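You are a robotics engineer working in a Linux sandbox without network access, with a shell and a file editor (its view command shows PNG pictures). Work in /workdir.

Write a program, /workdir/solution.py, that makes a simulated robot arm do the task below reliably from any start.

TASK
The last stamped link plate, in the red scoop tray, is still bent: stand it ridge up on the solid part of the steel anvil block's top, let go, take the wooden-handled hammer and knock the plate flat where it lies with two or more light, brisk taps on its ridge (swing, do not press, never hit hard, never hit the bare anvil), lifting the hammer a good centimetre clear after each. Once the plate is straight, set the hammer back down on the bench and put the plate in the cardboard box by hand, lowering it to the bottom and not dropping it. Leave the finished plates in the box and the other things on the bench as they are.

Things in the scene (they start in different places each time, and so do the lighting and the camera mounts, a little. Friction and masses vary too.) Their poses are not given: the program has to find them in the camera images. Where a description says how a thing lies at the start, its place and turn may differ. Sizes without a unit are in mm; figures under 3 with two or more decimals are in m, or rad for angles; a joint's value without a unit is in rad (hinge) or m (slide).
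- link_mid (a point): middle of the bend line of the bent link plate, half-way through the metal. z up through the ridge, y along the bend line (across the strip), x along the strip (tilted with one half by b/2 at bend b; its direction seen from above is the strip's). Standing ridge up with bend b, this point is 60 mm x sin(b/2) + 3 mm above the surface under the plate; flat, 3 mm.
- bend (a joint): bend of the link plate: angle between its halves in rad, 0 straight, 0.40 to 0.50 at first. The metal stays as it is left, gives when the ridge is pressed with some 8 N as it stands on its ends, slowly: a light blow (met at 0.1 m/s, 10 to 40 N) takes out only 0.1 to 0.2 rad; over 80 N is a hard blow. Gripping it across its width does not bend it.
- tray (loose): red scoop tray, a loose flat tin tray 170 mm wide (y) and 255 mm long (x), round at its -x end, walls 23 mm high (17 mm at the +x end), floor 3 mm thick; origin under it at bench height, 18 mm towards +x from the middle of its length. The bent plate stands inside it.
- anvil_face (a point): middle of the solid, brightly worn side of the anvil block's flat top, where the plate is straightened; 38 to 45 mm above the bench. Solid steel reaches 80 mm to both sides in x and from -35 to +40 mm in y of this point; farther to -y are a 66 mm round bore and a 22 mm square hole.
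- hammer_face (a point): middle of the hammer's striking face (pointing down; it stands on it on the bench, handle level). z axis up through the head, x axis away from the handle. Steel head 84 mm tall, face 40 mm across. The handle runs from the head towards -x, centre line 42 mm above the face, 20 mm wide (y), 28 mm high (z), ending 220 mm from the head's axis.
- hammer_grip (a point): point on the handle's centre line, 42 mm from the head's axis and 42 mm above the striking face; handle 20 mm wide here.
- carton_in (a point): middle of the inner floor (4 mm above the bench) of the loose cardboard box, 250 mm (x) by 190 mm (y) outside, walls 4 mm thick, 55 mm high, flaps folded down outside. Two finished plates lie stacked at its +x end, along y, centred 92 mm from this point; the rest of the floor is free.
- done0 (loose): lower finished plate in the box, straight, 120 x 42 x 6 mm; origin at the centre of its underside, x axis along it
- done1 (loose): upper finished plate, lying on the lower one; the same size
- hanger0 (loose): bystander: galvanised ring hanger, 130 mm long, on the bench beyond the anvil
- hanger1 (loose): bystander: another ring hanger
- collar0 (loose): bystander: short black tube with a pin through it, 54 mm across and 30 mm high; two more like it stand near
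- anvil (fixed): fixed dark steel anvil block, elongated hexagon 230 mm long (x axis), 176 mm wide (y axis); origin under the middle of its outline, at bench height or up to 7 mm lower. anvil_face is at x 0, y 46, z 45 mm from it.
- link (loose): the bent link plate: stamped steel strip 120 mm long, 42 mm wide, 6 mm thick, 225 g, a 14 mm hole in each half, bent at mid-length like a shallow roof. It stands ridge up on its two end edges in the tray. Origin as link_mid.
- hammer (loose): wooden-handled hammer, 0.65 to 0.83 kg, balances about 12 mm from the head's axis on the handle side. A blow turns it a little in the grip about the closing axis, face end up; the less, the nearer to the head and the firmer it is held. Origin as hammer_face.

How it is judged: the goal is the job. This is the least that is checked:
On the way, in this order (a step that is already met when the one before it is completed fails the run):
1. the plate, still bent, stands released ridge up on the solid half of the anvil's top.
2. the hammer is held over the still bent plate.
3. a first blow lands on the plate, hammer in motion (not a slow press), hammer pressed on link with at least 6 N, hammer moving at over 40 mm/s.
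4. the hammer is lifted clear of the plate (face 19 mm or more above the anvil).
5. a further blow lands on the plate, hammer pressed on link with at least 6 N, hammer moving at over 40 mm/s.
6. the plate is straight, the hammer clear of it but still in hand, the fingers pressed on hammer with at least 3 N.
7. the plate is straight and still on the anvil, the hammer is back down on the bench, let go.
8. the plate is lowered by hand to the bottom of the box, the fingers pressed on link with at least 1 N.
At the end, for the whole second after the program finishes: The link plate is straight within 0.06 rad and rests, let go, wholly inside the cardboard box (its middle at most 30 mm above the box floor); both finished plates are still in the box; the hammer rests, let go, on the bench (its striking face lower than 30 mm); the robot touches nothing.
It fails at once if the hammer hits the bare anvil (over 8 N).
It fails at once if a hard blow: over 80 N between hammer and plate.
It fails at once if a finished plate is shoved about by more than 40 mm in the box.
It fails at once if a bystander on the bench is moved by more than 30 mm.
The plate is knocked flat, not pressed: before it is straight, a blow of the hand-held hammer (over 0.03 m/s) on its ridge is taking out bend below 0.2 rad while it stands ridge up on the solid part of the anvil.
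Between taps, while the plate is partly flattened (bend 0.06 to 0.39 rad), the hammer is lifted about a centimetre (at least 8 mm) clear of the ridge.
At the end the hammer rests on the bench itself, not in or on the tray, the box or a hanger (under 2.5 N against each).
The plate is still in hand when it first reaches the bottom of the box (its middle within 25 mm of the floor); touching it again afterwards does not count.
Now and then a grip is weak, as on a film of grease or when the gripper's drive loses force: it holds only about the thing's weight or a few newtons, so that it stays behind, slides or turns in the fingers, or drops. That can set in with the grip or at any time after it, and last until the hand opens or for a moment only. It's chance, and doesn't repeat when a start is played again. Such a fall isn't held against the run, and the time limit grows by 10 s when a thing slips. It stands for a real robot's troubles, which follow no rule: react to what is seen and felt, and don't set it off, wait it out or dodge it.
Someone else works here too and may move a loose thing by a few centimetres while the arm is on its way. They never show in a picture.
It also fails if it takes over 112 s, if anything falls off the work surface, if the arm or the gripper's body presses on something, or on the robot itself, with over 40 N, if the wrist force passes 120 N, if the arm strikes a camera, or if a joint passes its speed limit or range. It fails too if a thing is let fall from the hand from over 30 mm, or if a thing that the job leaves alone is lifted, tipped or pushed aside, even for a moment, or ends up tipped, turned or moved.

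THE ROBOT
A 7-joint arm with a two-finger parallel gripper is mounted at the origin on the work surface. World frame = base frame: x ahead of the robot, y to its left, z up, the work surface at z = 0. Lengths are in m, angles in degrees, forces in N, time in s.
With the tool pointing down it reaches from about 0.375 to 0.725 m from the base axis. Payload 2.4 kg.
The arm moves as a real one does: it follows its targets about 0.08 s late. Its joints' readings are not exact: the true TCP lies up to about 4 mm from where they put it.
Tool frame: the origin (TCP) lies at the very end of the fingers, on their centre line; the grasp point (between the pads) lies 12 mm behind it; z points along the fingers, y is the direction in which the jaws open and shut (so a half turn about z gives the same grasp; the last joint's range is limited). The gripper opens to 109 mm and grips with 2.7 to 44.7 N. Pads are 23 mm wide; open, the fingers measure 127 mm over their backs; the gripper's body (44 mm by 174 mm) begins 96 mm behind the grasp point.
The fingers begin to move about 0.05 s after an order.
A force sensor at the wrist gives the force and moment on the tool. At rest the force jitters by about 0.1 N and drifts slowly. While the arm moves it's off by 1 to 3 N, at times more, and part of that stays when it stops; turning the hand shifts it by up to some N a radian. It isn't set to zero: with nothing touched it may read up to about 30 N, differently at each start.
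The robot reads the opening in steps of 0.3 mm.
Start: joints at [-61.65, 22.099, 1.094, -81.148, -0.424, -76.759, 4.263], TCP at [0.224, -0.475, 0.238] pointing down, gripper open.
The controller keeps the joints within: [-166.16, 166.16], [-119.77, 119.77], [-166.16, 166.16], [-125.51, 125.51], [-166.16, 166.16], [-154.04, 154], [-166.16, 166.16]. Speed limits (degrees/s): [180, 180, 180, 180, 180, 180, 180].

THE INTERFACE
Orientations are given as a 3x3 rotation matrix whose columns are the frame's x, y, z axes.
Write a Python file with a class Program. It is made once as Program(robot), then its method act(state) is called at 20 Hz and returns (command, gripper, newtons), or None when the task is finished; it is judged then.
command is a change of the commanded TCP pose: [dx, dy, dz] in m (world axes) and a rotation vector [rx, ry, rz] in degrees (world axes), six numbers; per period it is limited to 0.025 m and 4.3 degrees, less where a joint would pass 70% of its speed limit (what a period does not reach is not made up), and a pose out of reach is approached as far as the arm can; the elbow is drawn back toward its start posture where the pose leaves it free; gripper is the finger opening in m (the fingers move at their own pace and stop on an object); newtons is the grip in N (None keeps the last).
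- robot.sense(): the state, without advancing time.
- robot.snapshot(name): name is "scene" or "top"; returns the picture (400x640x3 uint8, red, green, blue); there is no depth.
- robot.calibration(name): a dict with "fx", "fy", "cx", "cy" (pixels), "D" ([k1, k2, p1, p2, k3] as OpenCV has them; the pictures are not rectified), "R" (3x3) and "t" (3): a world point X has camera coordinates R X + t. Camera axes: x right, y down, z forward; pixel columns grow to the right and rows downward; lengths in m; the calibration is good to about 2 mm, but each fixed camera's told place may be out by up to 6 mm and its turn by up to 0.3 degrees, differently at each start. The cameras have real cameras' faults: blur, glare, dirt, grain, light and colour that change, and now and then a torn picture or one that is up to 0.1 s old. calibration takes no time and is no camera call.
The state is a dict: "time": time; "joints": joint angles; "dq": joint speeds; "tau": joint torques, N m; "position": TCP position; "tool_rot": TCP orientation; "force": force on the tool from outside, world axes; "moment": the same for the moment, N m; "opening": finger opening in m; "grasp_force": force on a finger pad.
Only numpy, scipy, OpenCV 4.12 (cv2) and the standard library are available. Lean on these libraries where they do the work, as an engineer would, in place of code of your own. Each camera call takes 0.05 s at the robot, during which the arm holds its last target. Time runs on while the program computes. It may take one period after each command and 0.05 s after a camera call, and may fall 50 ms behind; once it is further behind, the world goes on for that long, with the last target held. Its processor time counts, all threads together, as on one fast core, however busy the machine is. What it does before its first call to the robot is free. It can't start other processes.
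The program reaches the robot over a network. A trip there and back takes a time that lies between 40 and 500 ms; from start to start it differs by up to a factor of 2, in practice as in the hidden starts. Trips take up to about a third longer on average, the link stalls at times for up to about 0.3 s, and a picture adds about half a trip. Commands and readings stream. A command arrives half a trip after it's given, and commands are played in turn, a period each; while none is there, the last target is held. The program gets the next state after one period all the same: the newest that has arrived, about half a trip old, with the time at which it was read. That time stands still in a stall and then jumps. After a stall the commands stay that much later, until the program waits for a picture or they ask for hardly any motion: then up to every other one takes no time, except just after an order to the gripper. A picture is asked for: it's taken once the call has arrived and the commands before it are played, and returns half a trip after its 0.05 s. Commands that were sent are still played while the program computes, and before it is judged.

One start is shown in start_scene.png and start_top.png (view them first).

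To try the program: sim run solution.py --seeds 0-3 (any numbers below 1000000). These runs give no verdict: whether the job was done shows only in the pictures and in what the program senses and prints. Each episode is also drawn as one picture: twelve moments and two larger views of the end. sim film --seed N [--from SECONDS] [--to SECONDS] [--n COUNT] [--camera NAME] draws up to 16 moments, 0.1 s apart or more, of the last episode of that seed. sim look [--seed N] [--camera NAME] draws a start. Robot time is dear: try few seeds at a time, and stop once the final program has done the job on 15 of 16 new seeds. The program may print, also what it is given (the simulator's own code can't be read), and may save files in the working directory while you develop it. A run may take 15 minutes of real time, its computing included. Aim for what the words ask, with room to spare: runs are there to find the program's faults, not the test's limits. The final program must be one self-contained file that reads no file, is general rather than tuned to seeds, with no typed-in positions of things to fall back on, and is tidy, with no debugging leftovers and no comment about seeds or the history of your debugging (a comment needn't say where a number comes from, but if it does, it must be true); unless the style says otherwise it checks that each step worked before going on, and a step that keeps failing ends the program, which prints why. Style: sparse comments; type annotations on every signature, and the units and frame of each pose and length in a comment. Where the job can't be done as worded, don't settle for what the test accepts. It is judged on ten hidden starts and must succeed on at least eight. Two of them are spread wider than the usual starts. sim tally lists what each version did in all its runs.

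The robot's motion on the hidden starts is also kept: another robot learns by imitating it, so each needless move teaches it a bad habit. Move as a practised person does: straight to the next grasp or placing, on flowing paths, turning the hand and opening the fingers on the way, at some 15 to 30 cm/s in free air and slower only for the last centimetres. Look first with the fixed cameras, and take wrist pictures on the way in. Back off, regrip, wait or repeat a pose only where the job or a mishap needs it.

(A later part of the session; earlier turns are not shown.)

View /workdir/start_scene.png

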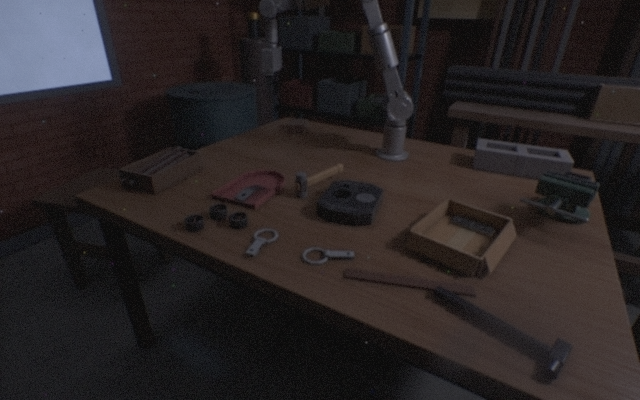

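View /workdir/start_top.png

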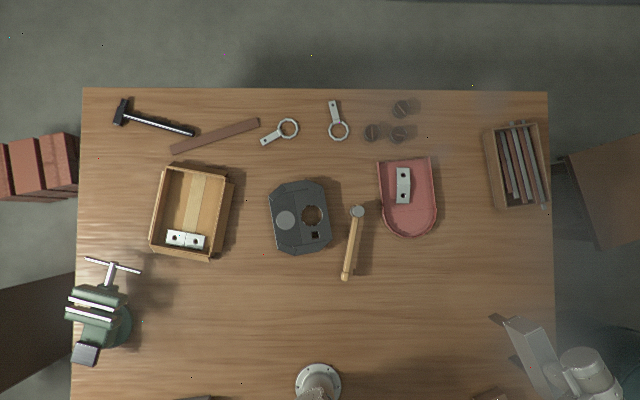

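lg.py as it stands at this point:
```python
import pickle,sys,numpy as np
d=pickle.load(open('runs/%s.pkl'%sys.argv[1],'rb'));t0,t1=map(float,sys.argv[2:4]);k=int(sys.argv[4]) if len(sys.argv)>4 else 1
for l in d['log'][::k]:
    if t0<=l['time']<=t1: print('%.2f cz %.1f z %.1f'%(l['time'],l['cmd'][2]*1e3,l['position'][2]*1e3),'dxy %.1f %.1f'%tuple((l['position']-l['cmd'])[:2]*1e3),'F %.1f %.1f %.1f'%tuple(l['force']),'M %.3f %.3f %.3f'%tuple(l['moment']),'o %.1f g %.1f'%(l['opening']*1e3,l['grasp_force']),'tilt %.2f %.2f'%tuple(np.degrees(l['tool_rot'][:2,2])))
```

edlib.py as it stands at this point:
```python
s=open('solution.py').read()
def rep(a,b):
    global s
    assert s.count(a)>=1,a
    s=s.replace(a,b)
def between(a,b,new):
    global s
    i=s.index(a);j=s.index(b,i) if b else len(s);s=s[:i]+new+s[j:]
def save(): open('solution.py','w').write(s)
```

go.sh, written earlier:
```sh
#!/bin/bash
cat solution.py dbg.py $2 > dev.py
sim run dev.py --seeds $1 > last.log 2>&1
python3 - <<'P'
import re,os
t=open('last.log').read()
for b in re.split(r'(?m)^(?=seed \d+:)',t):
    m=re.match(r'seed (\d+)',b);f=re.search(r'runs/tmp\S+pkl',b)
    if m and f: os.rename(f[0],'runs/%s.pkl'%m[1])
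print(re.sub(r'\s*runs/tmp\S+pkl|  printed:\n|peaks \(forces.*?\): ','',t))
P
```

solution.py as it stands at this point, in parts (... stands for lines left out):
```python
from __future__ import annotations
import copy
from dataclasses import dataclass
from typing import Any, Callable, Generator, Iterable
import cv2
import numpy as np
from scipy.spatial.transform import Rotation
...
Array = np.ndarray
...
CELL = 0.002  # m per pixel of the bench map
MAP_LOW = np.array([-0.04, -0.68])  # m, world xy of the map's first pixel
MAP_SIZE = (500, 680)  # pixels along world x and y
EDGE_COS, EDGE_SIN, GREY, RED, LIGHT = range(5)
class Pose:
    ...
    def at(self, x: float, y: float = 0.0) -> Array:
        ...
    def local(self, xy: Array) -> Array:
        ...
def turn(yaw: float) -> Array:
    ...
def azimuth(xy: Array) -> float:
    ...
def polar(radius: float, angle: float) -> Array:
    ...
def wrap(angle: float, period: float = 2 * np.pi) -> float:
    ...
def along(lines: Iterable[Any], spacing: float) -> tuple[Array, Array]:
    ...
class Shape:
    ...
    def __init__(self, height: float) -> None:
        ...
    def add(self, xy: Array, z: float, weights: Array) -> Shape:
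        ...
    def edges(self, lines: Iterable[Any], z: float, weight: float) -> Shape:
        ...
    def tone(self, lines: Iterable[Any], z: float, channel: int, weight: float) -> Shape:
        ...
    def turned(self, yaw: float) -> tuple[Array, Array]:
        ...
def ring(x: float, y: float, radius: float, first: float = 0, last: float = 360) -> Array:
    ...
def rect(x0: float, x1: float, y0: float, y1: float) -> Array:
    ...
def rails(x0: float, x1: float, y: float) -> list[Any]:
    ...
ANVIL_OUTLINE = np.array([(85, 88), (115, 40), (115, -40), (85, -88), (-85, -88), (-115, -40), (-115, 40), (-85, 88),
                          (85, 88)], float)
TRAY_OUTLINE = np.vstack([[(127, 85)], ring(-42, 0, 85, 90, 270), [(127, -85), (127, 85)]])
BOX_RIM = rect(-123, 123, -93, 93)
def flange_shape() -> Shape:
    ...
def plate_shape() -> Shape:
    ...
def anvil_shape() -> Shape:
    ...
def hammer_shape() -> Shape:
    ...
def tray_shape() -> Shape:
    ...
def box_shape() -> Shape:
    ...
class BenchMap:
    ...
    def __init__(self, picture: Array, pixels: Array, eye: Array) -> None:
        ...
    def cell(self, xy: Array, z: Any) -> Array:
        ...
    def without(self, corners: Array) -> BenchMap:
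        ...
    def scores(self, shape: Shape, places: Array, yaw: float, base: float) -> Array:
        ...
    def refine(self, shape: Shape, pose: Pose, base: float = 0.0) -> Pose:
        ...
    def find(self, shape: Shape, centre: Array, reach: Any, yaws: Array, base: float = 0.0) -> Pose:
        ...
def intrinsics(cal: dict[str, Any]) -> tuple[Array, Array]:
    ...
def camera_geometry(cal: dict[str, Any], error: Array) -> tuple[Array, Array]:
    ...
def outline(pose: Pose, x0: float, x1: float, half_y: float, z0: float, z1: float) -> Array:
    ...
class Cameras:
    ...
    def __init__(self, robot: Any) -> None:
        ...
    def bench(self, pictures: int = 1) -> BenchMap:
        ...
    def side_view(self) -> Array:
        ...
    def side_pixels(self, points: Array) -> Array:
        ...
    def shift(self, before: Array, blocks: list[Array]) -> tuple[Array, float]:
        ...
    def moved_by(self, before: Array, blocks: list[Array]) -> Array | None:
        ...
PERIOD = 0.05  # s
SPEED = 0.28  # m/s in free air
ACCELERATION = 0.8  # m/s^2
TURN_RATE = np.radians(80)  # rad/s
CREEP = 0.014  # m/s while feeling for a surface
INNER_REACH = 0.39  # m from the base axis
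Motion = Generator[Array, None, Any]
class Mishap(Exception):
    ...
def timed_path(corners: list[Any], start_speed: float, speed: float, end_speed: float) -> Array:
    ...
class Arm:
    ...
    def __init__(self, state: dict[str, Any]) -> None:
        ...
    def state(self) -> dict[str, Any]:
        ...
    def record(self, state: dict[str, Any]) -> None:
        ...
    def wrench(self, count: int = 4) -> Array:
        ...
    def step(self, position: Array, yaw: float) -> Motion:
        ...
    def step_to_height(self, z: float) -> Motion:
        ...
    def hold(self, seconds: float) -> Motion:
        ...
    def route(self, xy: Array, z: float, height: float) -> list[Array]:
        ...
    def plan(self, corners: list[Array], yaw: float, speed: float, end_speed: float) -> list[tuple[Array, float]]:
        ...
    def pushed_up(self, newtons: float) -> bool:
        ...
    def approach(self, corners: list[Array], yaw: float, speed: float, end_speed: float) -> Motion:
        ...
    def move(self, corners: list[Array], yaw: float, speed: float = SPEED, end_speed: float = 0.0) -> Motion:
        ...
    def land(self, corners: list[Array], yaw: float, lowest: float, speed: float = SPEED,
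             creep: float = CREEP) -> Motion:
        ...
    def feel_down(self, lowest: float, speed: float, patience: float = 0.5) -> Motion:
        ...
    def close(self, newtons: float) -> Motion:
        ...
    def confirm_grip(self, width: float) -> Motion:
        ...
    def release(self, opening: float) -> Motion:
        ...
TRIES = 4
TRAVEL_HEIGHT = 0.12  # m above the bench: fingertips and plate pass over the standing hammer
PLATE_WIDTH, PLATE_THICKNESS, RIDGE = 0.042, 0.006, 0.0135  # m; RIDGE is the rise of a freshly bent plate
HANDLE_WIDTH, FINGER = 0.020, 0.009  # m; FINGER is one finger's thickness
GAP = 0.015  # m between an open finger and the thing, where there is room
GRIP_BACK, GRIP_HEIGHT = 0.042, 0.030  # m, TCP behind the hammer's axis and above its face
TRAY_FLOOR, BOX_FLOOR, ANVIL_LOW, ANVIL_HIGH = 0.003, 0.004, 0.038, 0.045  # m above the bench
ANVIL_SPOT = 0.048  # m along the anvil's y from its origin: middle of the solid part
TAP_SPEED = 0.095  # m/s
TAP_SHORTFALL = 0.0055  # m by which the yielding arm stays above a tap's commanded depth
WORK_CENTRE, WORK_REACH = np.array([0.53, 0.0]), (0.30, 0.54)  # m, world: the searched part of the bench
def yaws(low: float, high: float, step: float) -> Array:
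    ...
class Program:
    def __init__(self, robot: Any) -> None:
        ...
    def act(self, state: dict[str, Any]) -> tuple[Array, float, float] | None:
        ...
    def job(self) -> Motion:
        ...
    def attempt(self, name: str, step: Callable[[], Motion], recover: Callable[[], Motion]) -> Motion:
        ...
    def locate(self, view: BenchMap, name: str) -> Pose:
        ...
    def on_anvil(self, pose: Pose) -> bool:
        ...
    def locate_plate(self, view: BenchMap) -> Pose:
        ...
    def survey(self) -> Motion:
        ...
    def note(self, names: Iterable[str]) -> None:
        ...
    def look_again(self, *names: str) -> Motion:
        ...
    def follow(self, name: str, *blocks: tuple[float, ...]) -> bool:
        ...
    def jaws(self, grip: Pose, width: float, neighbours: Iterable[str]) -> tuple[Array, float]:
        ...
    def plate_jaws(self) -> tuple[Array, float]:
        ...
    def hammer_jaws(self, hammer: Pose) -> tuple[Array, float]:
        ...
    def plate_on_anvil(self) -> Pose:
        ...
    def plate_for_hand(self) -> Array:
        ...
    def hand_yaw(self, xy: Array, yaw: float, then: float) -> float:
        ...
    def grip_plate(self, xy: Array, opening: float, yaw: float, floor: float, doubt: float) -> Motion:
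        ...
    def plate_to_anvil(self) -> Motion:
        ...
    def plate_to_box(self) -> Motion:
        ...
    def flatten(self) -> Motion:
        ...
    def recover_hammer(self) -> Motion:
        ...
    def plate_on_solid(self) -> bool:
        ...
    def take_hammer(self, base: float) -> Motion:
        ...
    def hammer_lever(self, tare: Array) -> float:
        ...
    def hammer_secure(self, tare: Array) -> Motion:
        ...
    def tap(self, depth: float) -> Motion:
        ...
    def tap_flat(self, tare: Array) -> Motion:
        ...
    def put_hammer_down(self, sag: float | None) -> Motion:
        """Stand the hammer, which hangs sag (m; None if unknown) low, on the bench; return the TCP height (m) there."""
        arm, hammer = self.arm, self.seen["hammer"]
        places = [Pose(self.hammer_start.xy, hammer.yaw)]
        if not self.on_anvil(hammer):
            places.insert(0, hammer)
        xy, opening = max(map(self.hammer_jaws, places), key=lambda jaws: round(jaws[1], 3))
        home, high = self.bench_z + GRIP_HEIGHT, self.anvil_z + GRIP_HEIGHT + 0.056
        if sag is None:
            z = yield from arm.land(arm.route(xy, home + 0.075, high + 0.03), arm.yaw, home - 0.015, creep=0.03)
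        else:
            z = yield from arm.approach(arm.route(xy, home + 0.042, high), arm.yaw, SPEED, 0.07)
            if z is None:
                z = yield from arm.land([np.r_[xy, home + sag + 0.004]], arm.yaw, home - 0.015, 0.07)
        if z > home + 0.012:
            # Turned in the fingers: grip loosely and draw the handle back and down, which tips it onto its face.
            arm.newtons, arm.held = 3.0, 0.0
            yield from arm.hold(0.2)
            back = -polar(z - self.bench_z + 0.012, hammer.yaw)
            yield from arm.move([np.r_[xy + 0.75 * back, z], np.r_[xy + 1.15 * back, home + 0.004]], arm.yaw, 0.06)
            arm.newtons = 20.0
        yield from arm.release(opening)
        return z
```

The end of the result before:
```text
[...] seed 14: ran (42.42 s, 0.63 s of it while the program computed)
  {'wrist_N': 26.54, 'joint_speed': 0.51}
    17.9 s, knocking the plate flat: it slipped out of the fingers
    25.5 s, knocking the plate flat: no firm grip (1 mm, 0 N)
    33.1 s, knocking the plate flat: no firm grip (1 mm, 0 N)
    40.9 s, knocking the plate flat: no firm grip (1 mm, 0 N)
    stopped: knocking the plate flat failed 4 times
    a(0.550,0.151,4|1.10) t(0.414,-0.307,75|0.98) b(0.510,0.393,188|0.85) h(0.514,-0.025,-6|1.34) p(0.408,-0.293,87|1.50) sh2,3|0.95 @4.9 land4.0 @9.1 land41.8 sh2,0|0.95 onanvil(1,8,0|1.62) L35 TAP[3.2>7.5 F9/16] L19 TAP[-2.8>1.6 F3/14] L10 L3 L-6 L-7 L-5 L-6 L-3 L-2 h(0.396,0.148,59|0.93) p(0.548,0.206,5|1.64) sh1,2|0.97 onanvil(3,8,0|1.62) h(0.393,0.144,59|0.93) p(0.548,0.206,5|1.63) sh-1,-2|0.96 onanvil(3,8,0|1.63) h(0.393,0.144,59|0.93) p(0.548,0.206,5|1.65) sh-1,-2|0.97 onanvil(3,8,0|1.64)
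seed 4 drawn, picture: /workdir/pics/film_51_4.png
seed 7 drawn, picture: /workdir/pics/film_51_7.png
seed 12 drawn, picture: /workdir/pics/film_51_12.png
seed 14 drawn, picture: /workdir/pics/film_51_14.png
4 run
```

```bash
cd /workdir; cat > crop.py <<'E'
import pickle,cv2,numpy as np,sys
T=[]
for s in sys.argv[1:]:
    d=pickle.load(open('runs/%s.pkl'%s,'rb'));t=[p for p in d['pics'] if p[0]=='top'][-1][2];c=[p for p in d['pics'] if p[0]=='scene'][-1][2]
    T.append(np.vstack([cv2.resize(t[100:340,200:440],(600,600),interpolation=2),cv2.resize(np.clip(c[100:280,240:420]*(90/c[150:300,200:500].mean()),0,255).astype(np.uint8),(600,600),interpolation=2)]))
cv2.imwrite('z.png',np.hstack(T)[...,::-1])
E
python3 crop.py 7 12 14;  sim film --seed 7 --from 18.8 --to 23.3 --n 16 --camera scene; cp $(ls -t pics/* | head -1) f.png; python3 -c "
import cv2
f=cv2.imread('f.png');h,w=f.shape[0]//4,f.shape[1]//4
import numpy as np
cv2.imwrite('f.png',np.vstack([np.hstack([cv2.resize(f[i*h+60:i*h+140,j*w+100:j*w+190],None,fx=4,fy=4,interpolation=2) for j in range(4)]) for i in range(4)]))"; python3 lg.py 7 18.9 22.2 2
```

View /workdir/z.png

View /workdir/f.png

```text
picture: /workdir/pics/part_1_7.png
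18.98 cz 77.6 z 87.4 dxy -1.5 -0.7 F 2.4 -11.9 -5.9 M -0.254 -0.149 -0.132 o 19.3 g 44.0 tilt -0.01 -0.22
19.07 cz 86.5 z 86.5 dxy -1.4 -0.7 F 3.2 -11.6 5.6 M -0.205 0.237 -0.131 o 19.3 g 44.0 tilt -0.04 -0.29
19.18 cz 86.5 z 86.1 dxy -1.3 -0.3 F 1.1 -10.8 18.5 M 0.015 1.510 -0.225 o 19.3 g 44.0 tilt -0.06 -0.54
19.27 cz 86.5 z 85.8 dxy -1.2 -0.5 F -0.7 -9.1 29.9 M 0.355 2.393 -0.289 o 19.3 g 44.0 tilt -0.03 -0.60
19.38 cz 86.5 z 85.2 dxy 6.0 1.2 F 5.0 -11.7 -3.1 M -0.158 -0.490 -0.084 o 19.9 g 3.0 tilt 0.37 -0.40
19.47 cz 86.5 z 85.2 dxy 9.0 3.2 F 2.2 -12.3 -3.3 M -0.273 -0.093 -0.130 o 19.9 g 3.0 tilt -0.14 -0.31
19.57 cz 86.5 z 85.1 dxy 14.4 4.4 F 3.0 -11.9 -3.3 M -0.266 -0.075 -0.125 o 19.9 g 3.0 tilt -0.22 -0.26
19.66 cz 86.5 z 85.2 dxy 19.8 5.2 F 4.8 -12.0 -2.1 M -0.198 -0.498 -0.124 o 19.9 g 3.0 tilt 0.01 -0.23
19.77 cz 86.5 z 85.2 dxy 18.2 5.5 F 2.7 -12.5 -3.6 M -0.196 -0.147 -0.124 o 19.9 g 3.0 tilt -0.11 -0.14
19.87 cz 86.5 z 85.3 dxy 18.0 4.8 F 3.5 -11.2 -4.7 M -0.226 -0.196 -0.138 o 19.9 g 3.0 tilt -0.15 -0.16
19.97 cz 86.4 z 85.8 dxy 17.8 4.1 F 2.9 -11.9 -4.2 M -0.238 -0.198 -0.127 o 19.9 g 3.0 tilt -0.10 -0.19
20.04 cz 85.9 z 86.2 dxy 19.3 4.1 F 3.1 -12.3 -4.4 M -0.241 -0.211 -0.130 o 19.9 g 3.0 tilt -0.06 -0.20
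20.18 cz 85.0 z 86.6 dxy 17.3 3.6 F 3.9 -11.5 -3.8 M -0.235 -0.206 -0.131 o 19.9 g 3.0 tilt -0.03 -0.21
20.27 cz 83.7 z 86.6 dxy 17.2 3.5 F 3.1 -11.2 -4.2 M -0.237 -0.202 -0.128 o 19.9 g 3.0 tilt -0.03 -0.22
20.37 cz 81.8 z 86.4 dxy 17.5 3.5 F 3.1 -11.3 -3.6 M -0.223 -0.208 -0.128 o 19.9 g 3.0 tilt 0.00 -0.23
20.48 cz 79.5 z 86.0 dxy 17.2 3.3 F 3.1 -11.9 -1.7 M -0.221 -0.293 -0.135 o 19.9 g 3.0 tilt 0.09 -0.25
20.57 cz 76.6 z 85.7 dxy 17.8 3.2 F 4.2 -11.7 3.8 M -0.109 -0.271 -0.145 o 19.9 g 3.0 tilt 0.20 -0.28
20.68 cz 73.2 z 85.3 dxy 18.4 2.8 F 6.0 -11.4 7.9 M -0.126 -0.470 -0.133 o 19.9 g 3.0 tilt 0.46 -0.35
20.76 cz 69.3 z 83.6 dxy 18.3 2.7 F 5.6 -11.6 8.1 M -0.145 -0.415 -0.137 o 19.9 g 3.0 tilt 0.46 -0.37
20.88 cz 65.1 z 80.4 dxy 16.3 2.2 F 5.5 -11.4 8.2 M -0.169 -0.431 -0.125 o 19.9 g 3.0 tilt 0.46 -0.38
20.96 cz 60.4 z 77.7 dxy 15.9 2.1 F 5.6 -11.2 7.9 M -0.177 -0.439 -0.131 o 19.9 g 3.0 tilt 0.46 -0.38
21.07 cz 55.7 z 73.4 dxy 14.1 1.7 F 5.7 -11.5 7.5 M -0.193 -0.446 -0.127 o 19.9 g 3.0 tilt 0.46 -0.39
21.18 cz 50.9 z 69.1 dxy 13.5 1.5 F 6.0 -11.3 7.6 M -0.192 -0.444 -0.125 o 19.9 g 3.0 tilt 0.46 -0.39
21.27 cz 46.1 z 65.3 dxy 13.5 1.5 F 5.6 -11.4 7.4 M -0.173 -0.417 -0.127 o 19.9 g 3.0 tilt 0.48 -0.40
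21.37 cz 41.3 z 61.3 dxy 13.7 1.5 F 5.6 -10.9 7.9 M -0.147 -0.406 -0.136 o 19.9 g 3.0 tilt 0.55 -0.41
21.48 cz 36.8 z 57.0 dxy 13.5 1.4 F 4.3 -11.3 8.5 M -0.094 -0.389 -0.137 o 19.9 g 3.0 tilt 0.64 -0.43
21.57 cz 35.1 z 52.4 dxy 11.2 1.0 F 4.9 -11.0 7.4 M -0.087 -0.372 -0.129 o 19.9 g 3.0 tilt 0.65 -0.43
21.67 cz 35.1 z 50.3 dxy 10.3 0.5 F 5.3 -8.3 25.0 M 0.586 -0.152 -0.180 o 19.9 g 10.8 tilt 0.85 -0.43
21.76 cz 35.1 z 49.7 dxy 10.4 0.1 F 3.5 -4.9 46.4 M 1.436 0.618 -0.223 o 20.2 g 20.4 tilt 1.14 -0.46
21.87 cz 37.1 z 49.6 dxy 10.1 0.0 F 3.1 -3.9 49.8 M 1.639 0.679 -0.216 o 19.9 g 38.4 tilt 1.46 -0.51
21.96 cz 47.1 z 49.5 dxy 11.0 -3.6 F 4.5 -9.1 43.8 M 0.567 0.014 -0.176 o 27.0 g 19.2 tilt 1.69 -0.92
22.07 cz 65.1 z 49.2 dxy 10.8 -8.1 F 5.3 -12.0 43.0 M -0.036 -0.316 -0.237 o 42.9 g 19.8 tilt 1.82 -1.29
22.17 cz 91.1 z 49.3 dxy 10.2 -9.6 F 6.8 -13.3 32.4 M -0.496 -0.620 -0.179 o 48.8 g 19.9 tilt 1.81 -1.37
```

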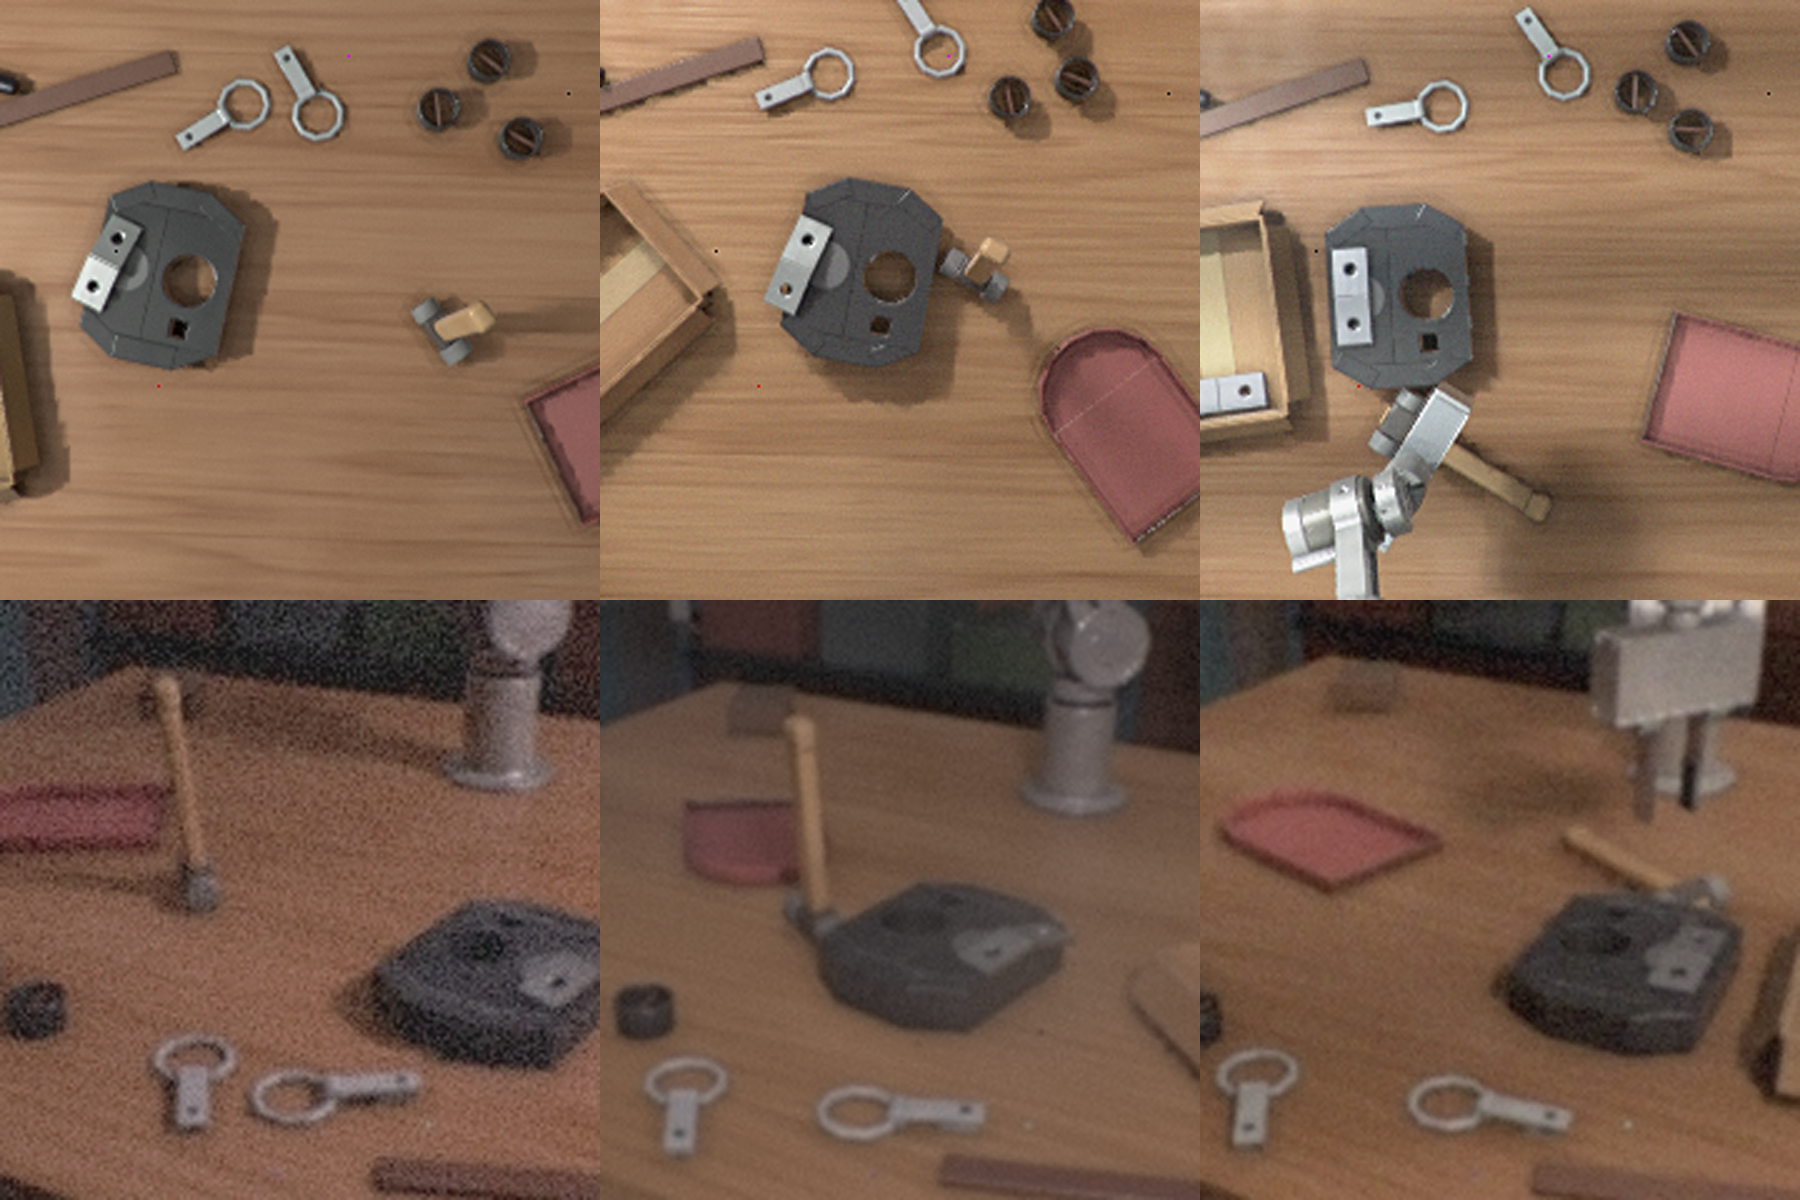

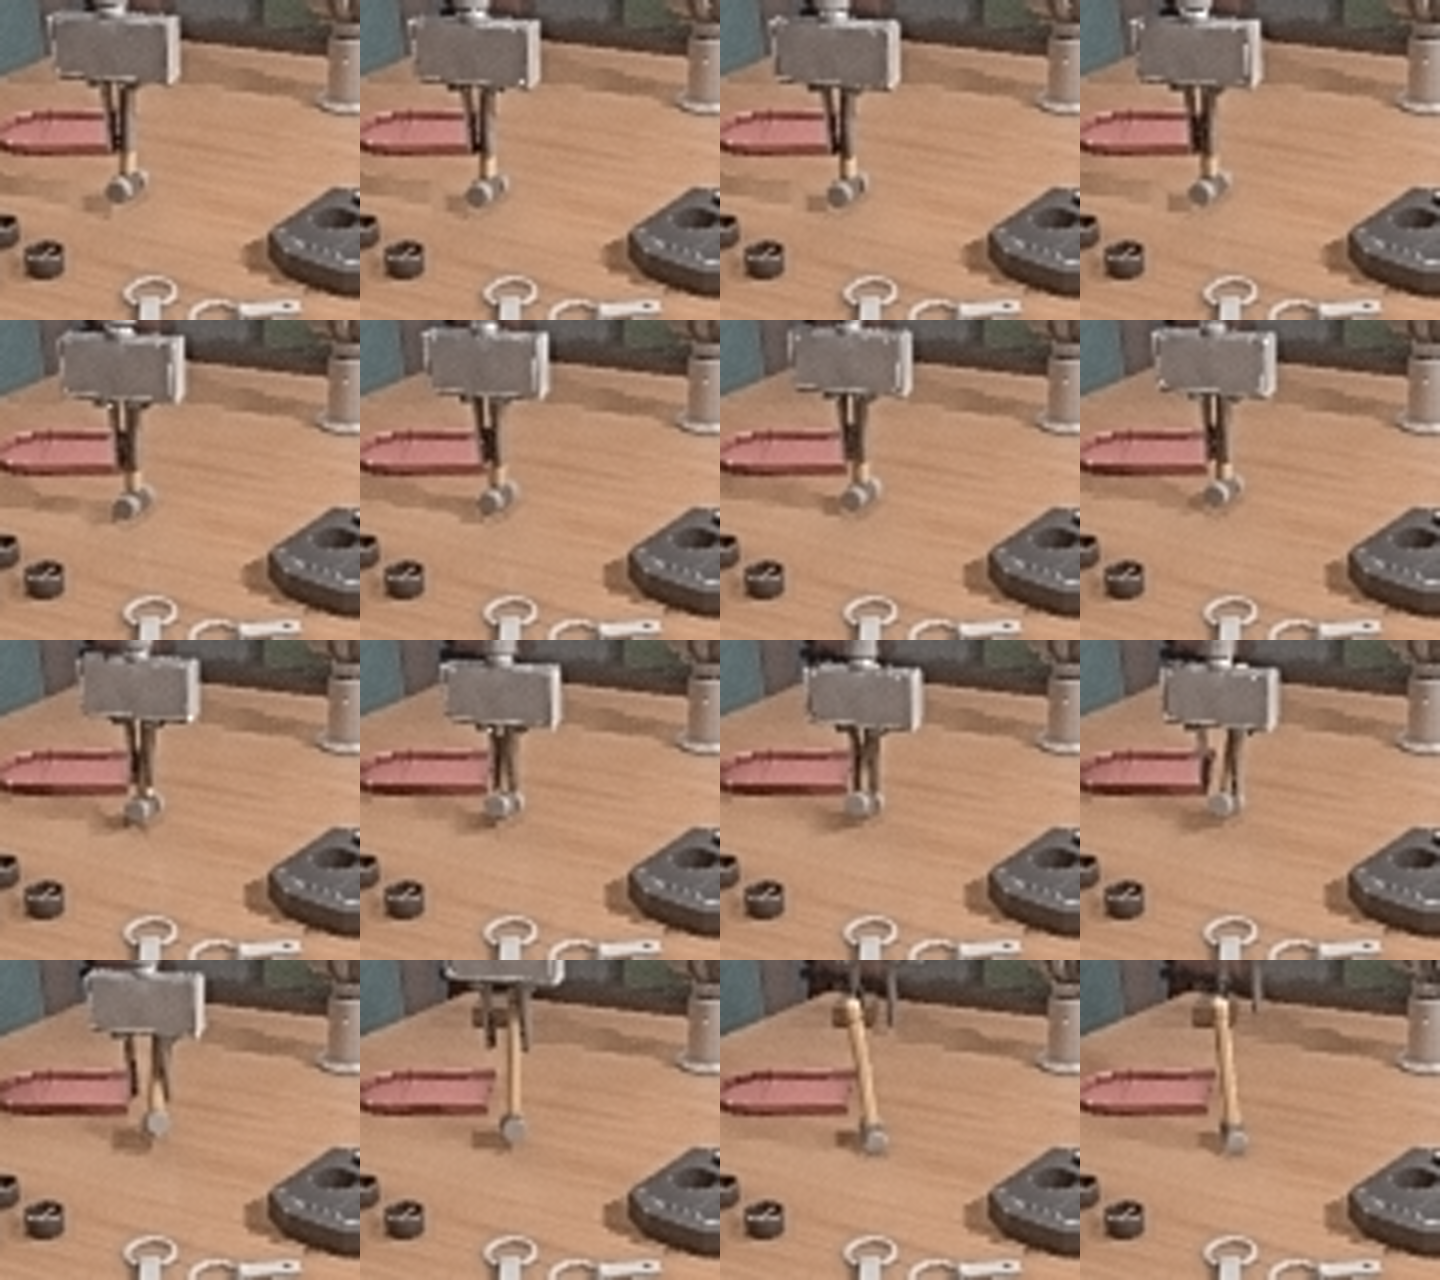

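```bash
cd /workdir; cat > ed5.py <<'E'
from edlib import *
between("        if z > home + 0.012:","        yield from arm.release(opening)",'''        if z > home + 0.012:
            yield from arm.release(HANDLE_WIDTH + 0.005)
        if z > home + 0.028:
            # It has swung head down and its handle leans on the hand, which tips it back onto its face.
            back = -polar(1.0, hammer.yaw)
            yield from arm.move([np.r_[xy + 0.06 * back, z - 0.01], np.r_[xy + 0.13 * back, home + 0.01]], arm.yaw, 0.07)
            yield from arm.hold(0.5)
''')
save()
E
python3 ed5.py; sed -i "s/_EV=.*/_EV={.594:(2,3.1,.6,'drop'),.560:(2,.55,.3,'weak'),.553:(2,1.0,.4,'weak'),.550:(2,3.6,9,'weak3')}/" inj.py; ./go.sh 4,7,12 inj.py; python3 crop.py 4 7 12
```

View /workdir/z.png

```text
seed 4: ran (54.21 s, 0.56 s of it while the program computed)
  {'wrist_N': 44.23, 'joint_speed': 0.61}
    18.2 s, knocking the plate flat: it slipped out of the fingers
    done: the plate is straight and in the box
    a(0.594,0.080,-0|1.14) t(0.552,0.373,239|1.11) b(0.604,-0.378,110|1.04) h(0.580,-0.093,-20|1.27) p(0.570,0.349,62|1.48) sh-1,-2|0.98 @7.1 land3.9 @10.6 land40.3 sh-0,0|0.98 onanvil(-1,-1,-1|1.56) L31 TAP[3.2>7.9 F13/15] L32 h(0.585,0.131,-17|0.90) sh-0,-1|0.99 @28.2 land39.3 h(0.598,-0.095,-17|1.25) p(0.599,0.126,179|1.63) sh-1,-0|0.99 onanvil(5,-2,-1|1.63) L30 TAP[3.2>4.5 F-5/2] L26 TAP[-5.0>-0.8 F16/16] L16 TAP[-9.5>-1.2 F29/29] @43.9 land30.8 onanvil(6,-1,-1|1.62) @46.7 land40.0 sh0,-0|0.88 @51.7 land5.4
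seed 7: ran (34.25 s, 0.82 s of it while the program computed)
  {'wrist_N': 25.5, 'joint_speed': 0.46}
    22.1 s, knocking the plate flat: the hammer hangs low in the fingers
    26.3 s, knocking the plate flat: the hammer is not seen standing on the bench
    28.9 s, knocking the plate flat: the hammer is not seen standing on the bench
    31.5 s, knocking the plate flat: the hammer is not seen standing on the bench
    stopped: knocking the plate flat failed 4 times
    a(0.560,0.197,-10|1.12) t(0.393,-0.421,116|1.00) b(0.394,0.484,13|0.88) h(0.625,-0.153,11|1.28) p(0.369,-0.414,120|1.44) sh5,1|0.88 @4.5 land4.1 @9.6 land39.3 sh-1,-1|0.96 onanvil(-2,2,-0|1.60) @19.0 land87.1
seed 12: ran (54.23 s, 0.61 s of it while the program computed)
  {'wrist_N': 41.53, 'joint_speed': 0.57}
    20.6 s, knocking the plate flat: the hammer hangs low in the fingers
    34.8 s, knocking the plate flat: no firm grip (1 mm, 0 N)
    43.8 s, knocking the plate flat: no firm grip (1 mm, 0 N)
    52.7 s, knocking the plate flat: no firm grip (1 mm, 0 N)
    stopped: knocking the plate flat failed 4 times
    a(0.553,0.060,-10|1.14) t(0.362,-0.281,217|0.98) b(0.497,0.411,133|0.93) h(0.667,-0.153,-13|1.20) p(0.387,-0.265,3|1.56) sh-3,-0|0.99 @5.4 land3.8 @9.2 land45.2 sh-0,0|0.98 onanvil(-3,-1,0|1.63) @17.5 land86.1 h(0.554,-0.086,23|1.02) p(0.560,0.139,157|1.53) sh1,0|0.99 @28.1 land45.2 @30.6 land45.2 sh-2,-0|0.99 onanvil(-1,-1,0|1.63) h(0.551,-0.079,20|1.01) p(0.560,0.107,170|1.63) sh-2,-0|1.00 onanvil(-1,-1,0|1.63) h(0.551,-0.079,20|1.03) p(0.560,0.107,170|1.63) sh-2,0|0.99 onanvil(-1,-1,-0|1.63)
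seed 4 drawn, picture: /workdir/pics/film_54_4.png
seed 7 drawn, picture: /workdir/pics/film_54_7.png
seed 12 drawn, picture: /workdir/pics/film_54_12.png
3 run
```

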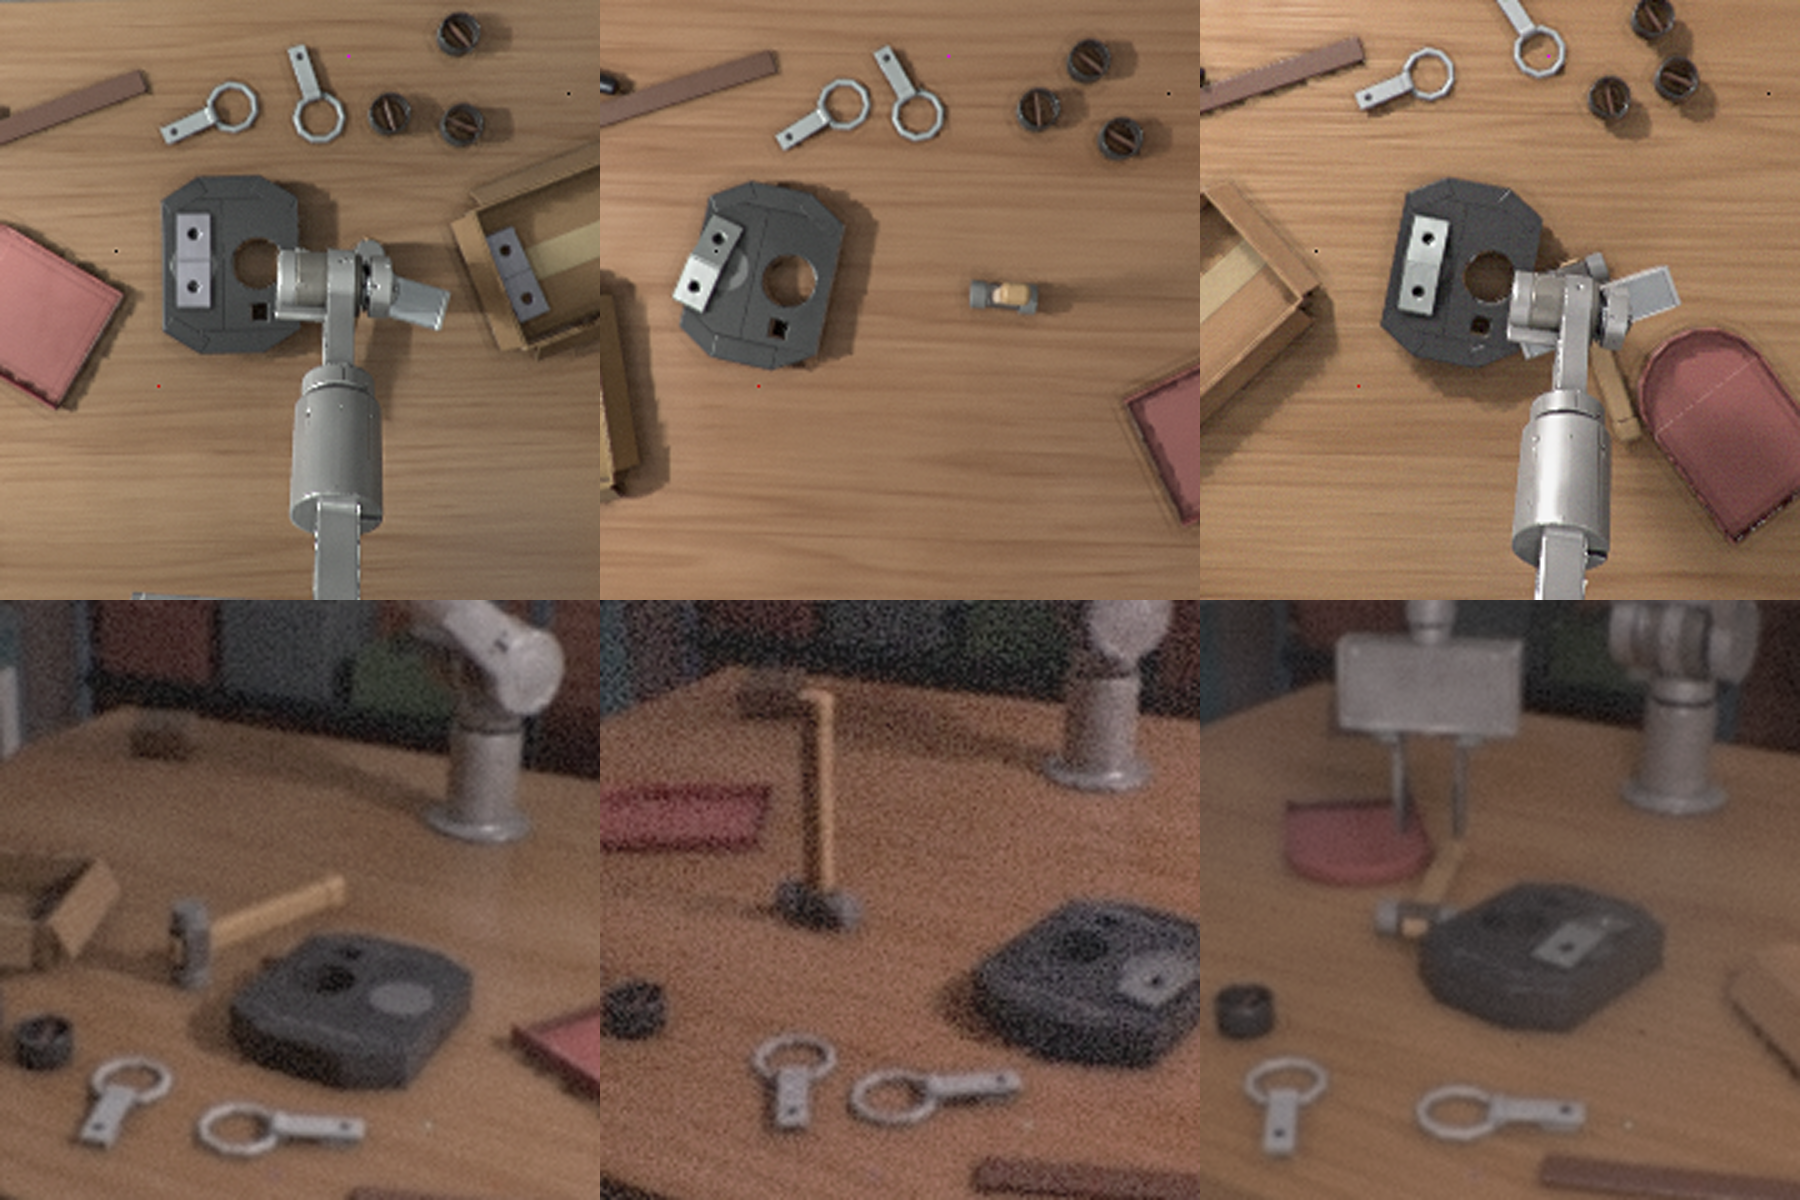

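```bash
cd /workdir; sed -i 's/arm.release(HANDLE_WIDTH + 0.005)/arm.release(HANDLE_WIDTH + 0.0008)/' solution.py; ./go.sh 7 inj.py; sim film --seed 7 --from 18.8 --to 23.3 --n 16 --camera scene; cp $(ls -t pics/* | head -1) f.png; python3 -c "
import cv2
f=cv2.imread('f.png');h,w=f.shape[0]//4,f.shape[1]//4
import numpy as np
cv2.imwrite('f.png',np.vstack([np.hstack([cv2.resize(f[i*h+60:i*h+140,j*w+100:j*w+190],None,fx=4,fy=4,interpolation=2) for j in range(4)]) for i in range(4)]))"; python3 lg.py 7 18.9 22.4 3
```

View /workdir/f.png

```text
seed 7: ran (34.25 s, 0.82 s of it while the program computed)
  {'wrist_N': 26.07, 'joint_speed': 0.48}
    22.1 s, knocking the plate flat: the hammer hangs low in the fingers
    26.3 s, knocking the plate flat: the hammer is not seen standing on the bench
    28.9 s, knocking the plate flat: the hammer is not seen standing on the bench
    31.5 s, knocking the plate flat: the hammer is not seen standing on the bench
    stopped: knocking the plate flat failed 4 times
    a(0.560,0.197,-10|1.12) t(0.393,-0.421,116|1.00) b(0.394,0.484,13|0.88) h(0.625,-0.153,11|1.28) p(0.369,-0.414,120|1.44) sh3,-0|0.88 @4.5 land4.1 @9.5 land39.3 sh-1,-1|0.96 onanvil(-2,2,-0|1.60) @19.0 land87.2
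seed 7 drawn, picture: /workdir/pics/film_55_7.png
1 run

picture: /workdir/pics/part_2_7.png
19.03 cz 87.2 z 87.0 dxy -1.3 -0.7 F 2.3 -11.5 11.0 M -0.227 0.759 -0.163 o 19.3 g 44.0 tilt -0.03 -0.36
19.18 cz 87.2 z 86.5 dxy -1.1 -0.5 F 0.1 -9.6 27.9 M 0.301 2.225 -0.291 o 19.3 g 44.0 tilt -0.02 -0.59
19.30 cz 86.3 z 87.0 dxy 3.9 1.0 F 3.6 -12.8 4.2 M -0.446 0.050 -0.051 o 19.9 g 4.6 tilt -0.05 -0.45
19.48 cz 84.6 z 86.8 dxy 14.7 4.6 F 4.0 -11.5 1.5 M -0.219 -0.197 -0.102 o 20.7 g 0.0 tilt -0.02 -0.31
19.62 cz 82.9 z 86.1 dxy 21.9 5.6 F 4.4 -11.8 2.3 M -0.263 -0.249 -0.126 o 20.7 g 0.1 tilt 0.03 -0.23
19.78 cz 81.0 z 84.5 dxy 20.5 4.9 F 3.8 -12.4 1.8 M -0.243 -0.189 -0.134 o 20.7 g 0.0 tilt -0.03 -0.20
19.93 cz 78.5 z 83.1 dxy 19.8 4.1 F 3.8 -11.3 2.3 M -0.243 -0.177 -0.132 o 20.7 g 0.0 tilt -0.02 -0.22
20.05 cz 75.5 z 81.8 dxy 21.6 4.3 F 4.1 -11.6 2.2 M -0.235 -0.173 -0.129 o 20.7 g 0.0 tilt -0.02 -0.22
20.23 cz 72.0 z 79.2 dxy 19.5 3.9 F 4.3 -10.6 2.5 M -0.251 -0.157 -0.126 o 20.7 g 0.0 tilt -0.02 -0.23
20.38 cz 68.0 z 76.0 dxy 18.5 3.7 F 3.6 -11.5 1.8 M -0.251 -0.142 -0.126 o 20.7 g 0.0 tilt -0.03 -0.23
20.53 cz 63.7 z 72.5 dxy 18.2 3.7 F 2.9 -12.0 2.1 M -0.249 -0.131 -0.126 o 20.7 g 0.0 tilt -0.03 -0.22
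20.68 cz 59.0 z 68.5 dxy 17.8 3.6 F 3.3 -12.1 2.0 M -0.252 -0.117 -0.130 o 20.7 g 0.0 tilt -0.03 -0.22
20.83 cz 54.2 z 64.2 dxy 17.6 3.6 F 3.8 -11.3 2.7 M -0.256 -0.114 -0.128 o 20.7 g 0.0 tilt -0.03 -0.22
20.98 cz 49.4 z 59.8 dxy 18.0 3.7 F 3.4 -12.0 2.1 M -0.260 -0.099 -0.128 o 20.7 g 0.0 tilt -0.03 -0.22
21.12 cz 44.5 z 55.0 dxy 18.0 3.7 F 3.4 -11.6 1.8 M -0.264 -0.091 -0.133 o 20.7 g 0.0 tilt -0.04 -0.22
21.27 cz 41.3 z 50.2 dxy 15.0 3.1 F 3.2 -12.2 1.0 M -0.254 -0.090 -0.122 o 20.7 g 0.0 tilt -0.04 -0.22
21.43 cz 41.1 z 45.1 dxy 5.8 1.4 F 2.8 -12.3 1.6 M -0.251 -0.094 -0.136 o 20.7 g 0.0 tilt -0.03 -0.22
21.58 cz 41.1 z 41.6 dxy -2.3 -0.2 F 2.5 -11.9 0.7 M -0.261 -0.051 -0.127 o 20.7 g 0.0 tilt -0.25 -0.15
21.72 cz 41.1 z 41.3 dxy -2.9 -2.1 F 2.7 -12.0 1.3 M -0.226 -0.082 -0.132 o 20.7 g 0.0 tilt -0.12 -0.20
21.88 cz 41.1 z 41.3 dxy -2.1 -1.5 F 2.8 -12.1 1.5 M -0.255 -0.081 -0.128 o 20.7 g 0.0 tilt -0.03 -0.22
22.02 cz 41.1 z 41.3 dxy -1.8 -0.8 F 2.6 -12.0 1.6 M -0.263 -0.082 -0.135 o 20.7 g 0.0 tilt -0.03 -0.22
22.18 cz 47.1 z 41.4 dxy -1.6 -0.2 F 2.7 -11.9 1.2 M -0.259 -0.080 -0.124 o 23.9 g 0.0 tilt -0.02 -0.22
22.32 cz 71.1 z 41.4 dxy -1.6 0.0 F 2.7 -12.2 1.3 M -0.261 -0.076 -0.134 o 43.7 g 0.0 tilt -0.02 -0.22
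```

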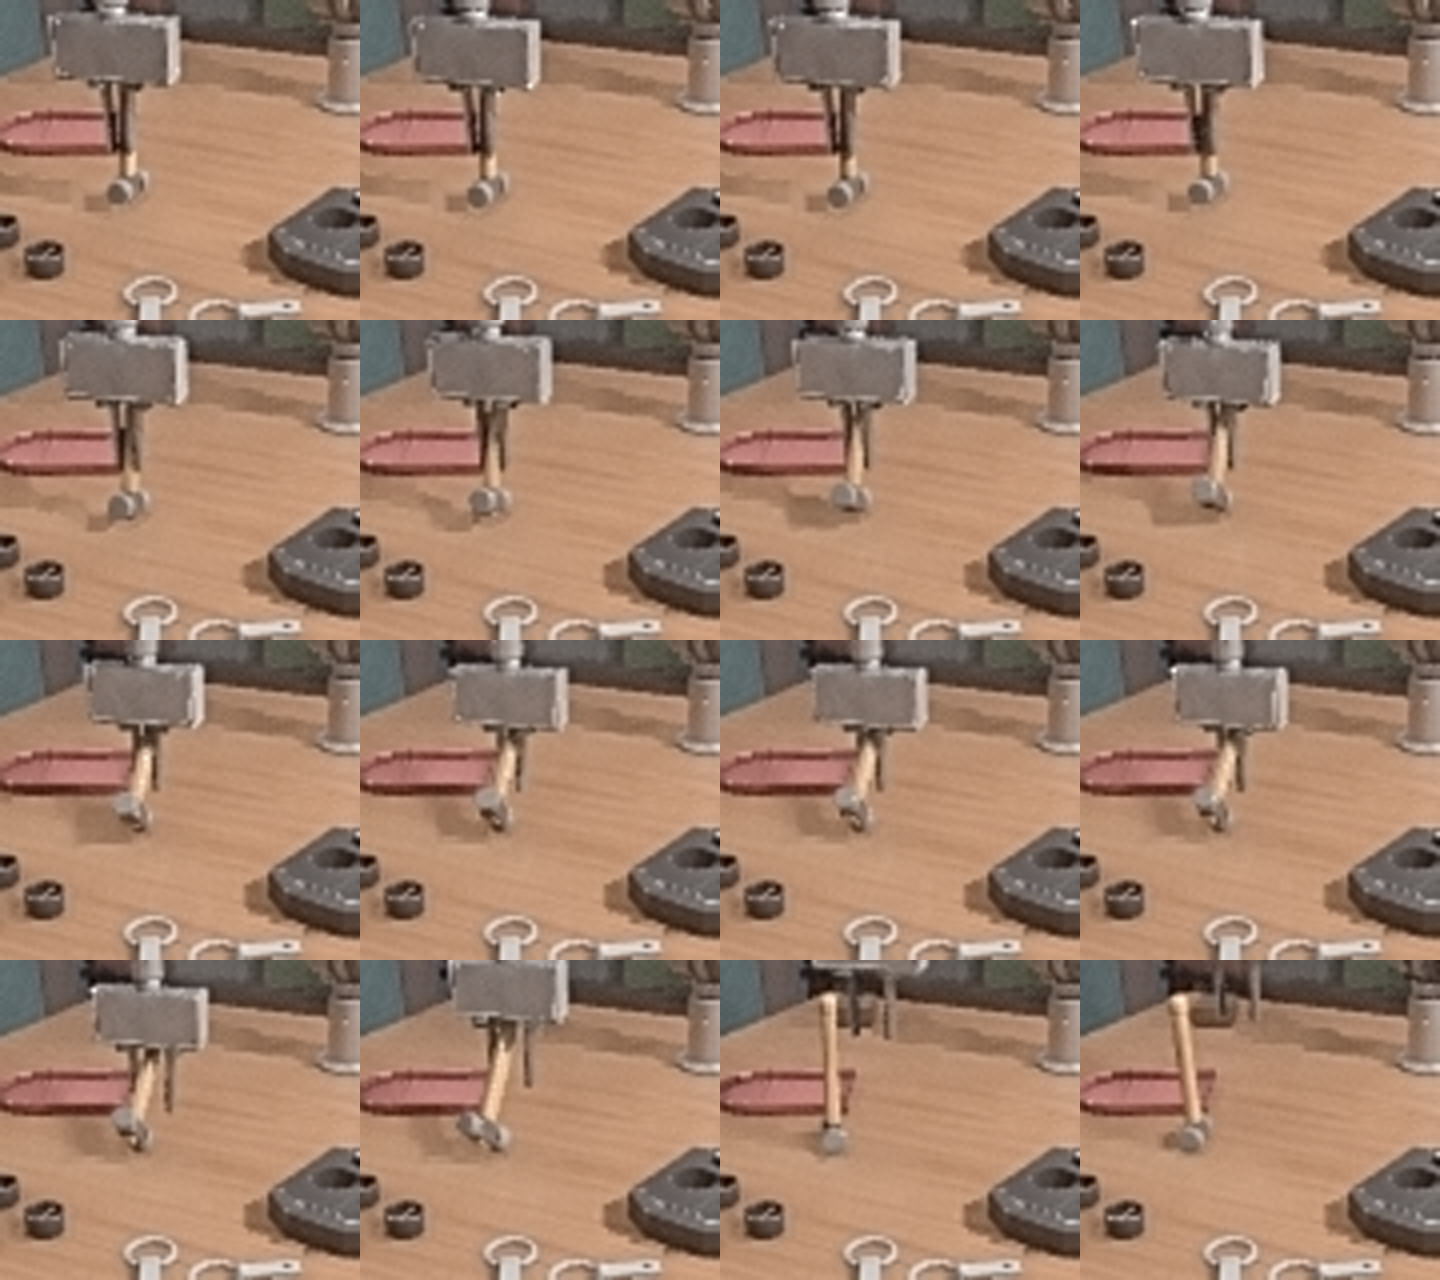

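```bash
cd /workdir; sed -i 's/np.r_\[xy + 0.06 \* back, z - 0.01\], np.r_\[xy + 0.13 \* back, home + 0.01\]\], arm.yaw, 0.07/np.r_[xy + 0.07 * back, home + 0.01], np.r_[xy + 0.18 * back, home]], arm.yaw, 0.15/' solution.py; ./go.sh 7,12 inj.py
```

```text
seed 7: ran (57.23 s, 0.39 s of it while the program computed)
  {'wrist_N': 29.76, 'joint_speed': 0.46}
    21.6 s, knocking the plate flat: the hammer hangs low in the fingers
    done: the plate is straight and in the box
    a(0.560,0.197,-10|1.12) t(0.393,-0.421,116|1.00) b(0.394,0.484,13|0.88) h(0.625,-0.153,11|1.28) p(0.369,-0.414,120|1.44) sh3,1|0.91 @4.5 land4.1 @9.5 land39.3 sh1,0|0.95 onanvil(-2,2,-0|1.60) @19.0 land86.5 h(0.506,-0.170,11|1.27) p(0.573,0.266,156|1.54) sh-1,-1|0.94 @30.2 land39.5 @33.0 land39.5 sh-2,-1|0.95 onanvil(-2,3,-1|1.59) L34 TAP[3.2>8.4 F13/17] L33 TAP[-1.9>3.7 F7/14] L34 TAP[-9.5>-0.2 F29/29] @46.7 land31.5 onanvil(-1,5,-0|1.65) @50.4 land39.6 sh-0,-1|0.84 @54.6 land5.1
seed 12: ran (81.85 s, 0.75 s of it while the program computed)
  {'wrist_N': 35.44, 'joint_speed': 0.55}
    19.8 s, knocking the plate flat: the hammer hangs low in the fingers
    50.0 s, putting the plate in the box: the hand came down on something
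    59.8 s, putting the plate in the box: the hand came down on something
    69.7 s, putting the plate in the box: the hand came down on something
    done: the plate is straight and in the box
    a(0.553,0.060,-10|1.14) t(0.362,-0.281,217|0.98) b(0.497,0.411,133|0.93) h(0.667,-0.153,-13|1.20) p(0.387,-0.265,3|1.56) sh-3,-0|0.99 @5.3 land3.8 @9.0 land46.9 sh1,1|0.98 onanvil(-2,-0,0|1.62) @17.2 land88.2 h(0.552,-0.131,-16|1.19) p(0.564,0.136,151|1.45) sh0,-0|0.98 @27.2 land45.3 @29.9 land45.2 sh2,1|0.99 onanvil(-2,-0,-0|1.63) L37 TAP[3.2>6.5 F12/15] L26 TAP[-3.8>1.9 F14/14] L33 TAP[-9.5>-0.9 F35/35] @42.2 land31.0 onanvil(0,1,-0|1.61) @45.1 land45.2 sh1,1|0.69 @49.6 land5.0 b(0.496,0.410,133|0.88) p(0.512,0.395,44|1.41) @56.2 land5.2 sh2,1|0.59 @59.5 land5.3 b(0.496,0.409,133|0.88) p(0.512,0.394,43|1.39) @66.0 land5.3 sh2,1|0.59 @69.3 land5.3 b(0.497,0.410,133|0.88) p(0.512,0.394,42|1.39) @75.8 land5.3 sh2,1|0.58 @79.2 land5.3
seed 7 drawn, picture: /workdir/pics/film_57_7.png
seed 12 drawn, picture: /workdir/pics/film_57_12.png
2 run
```

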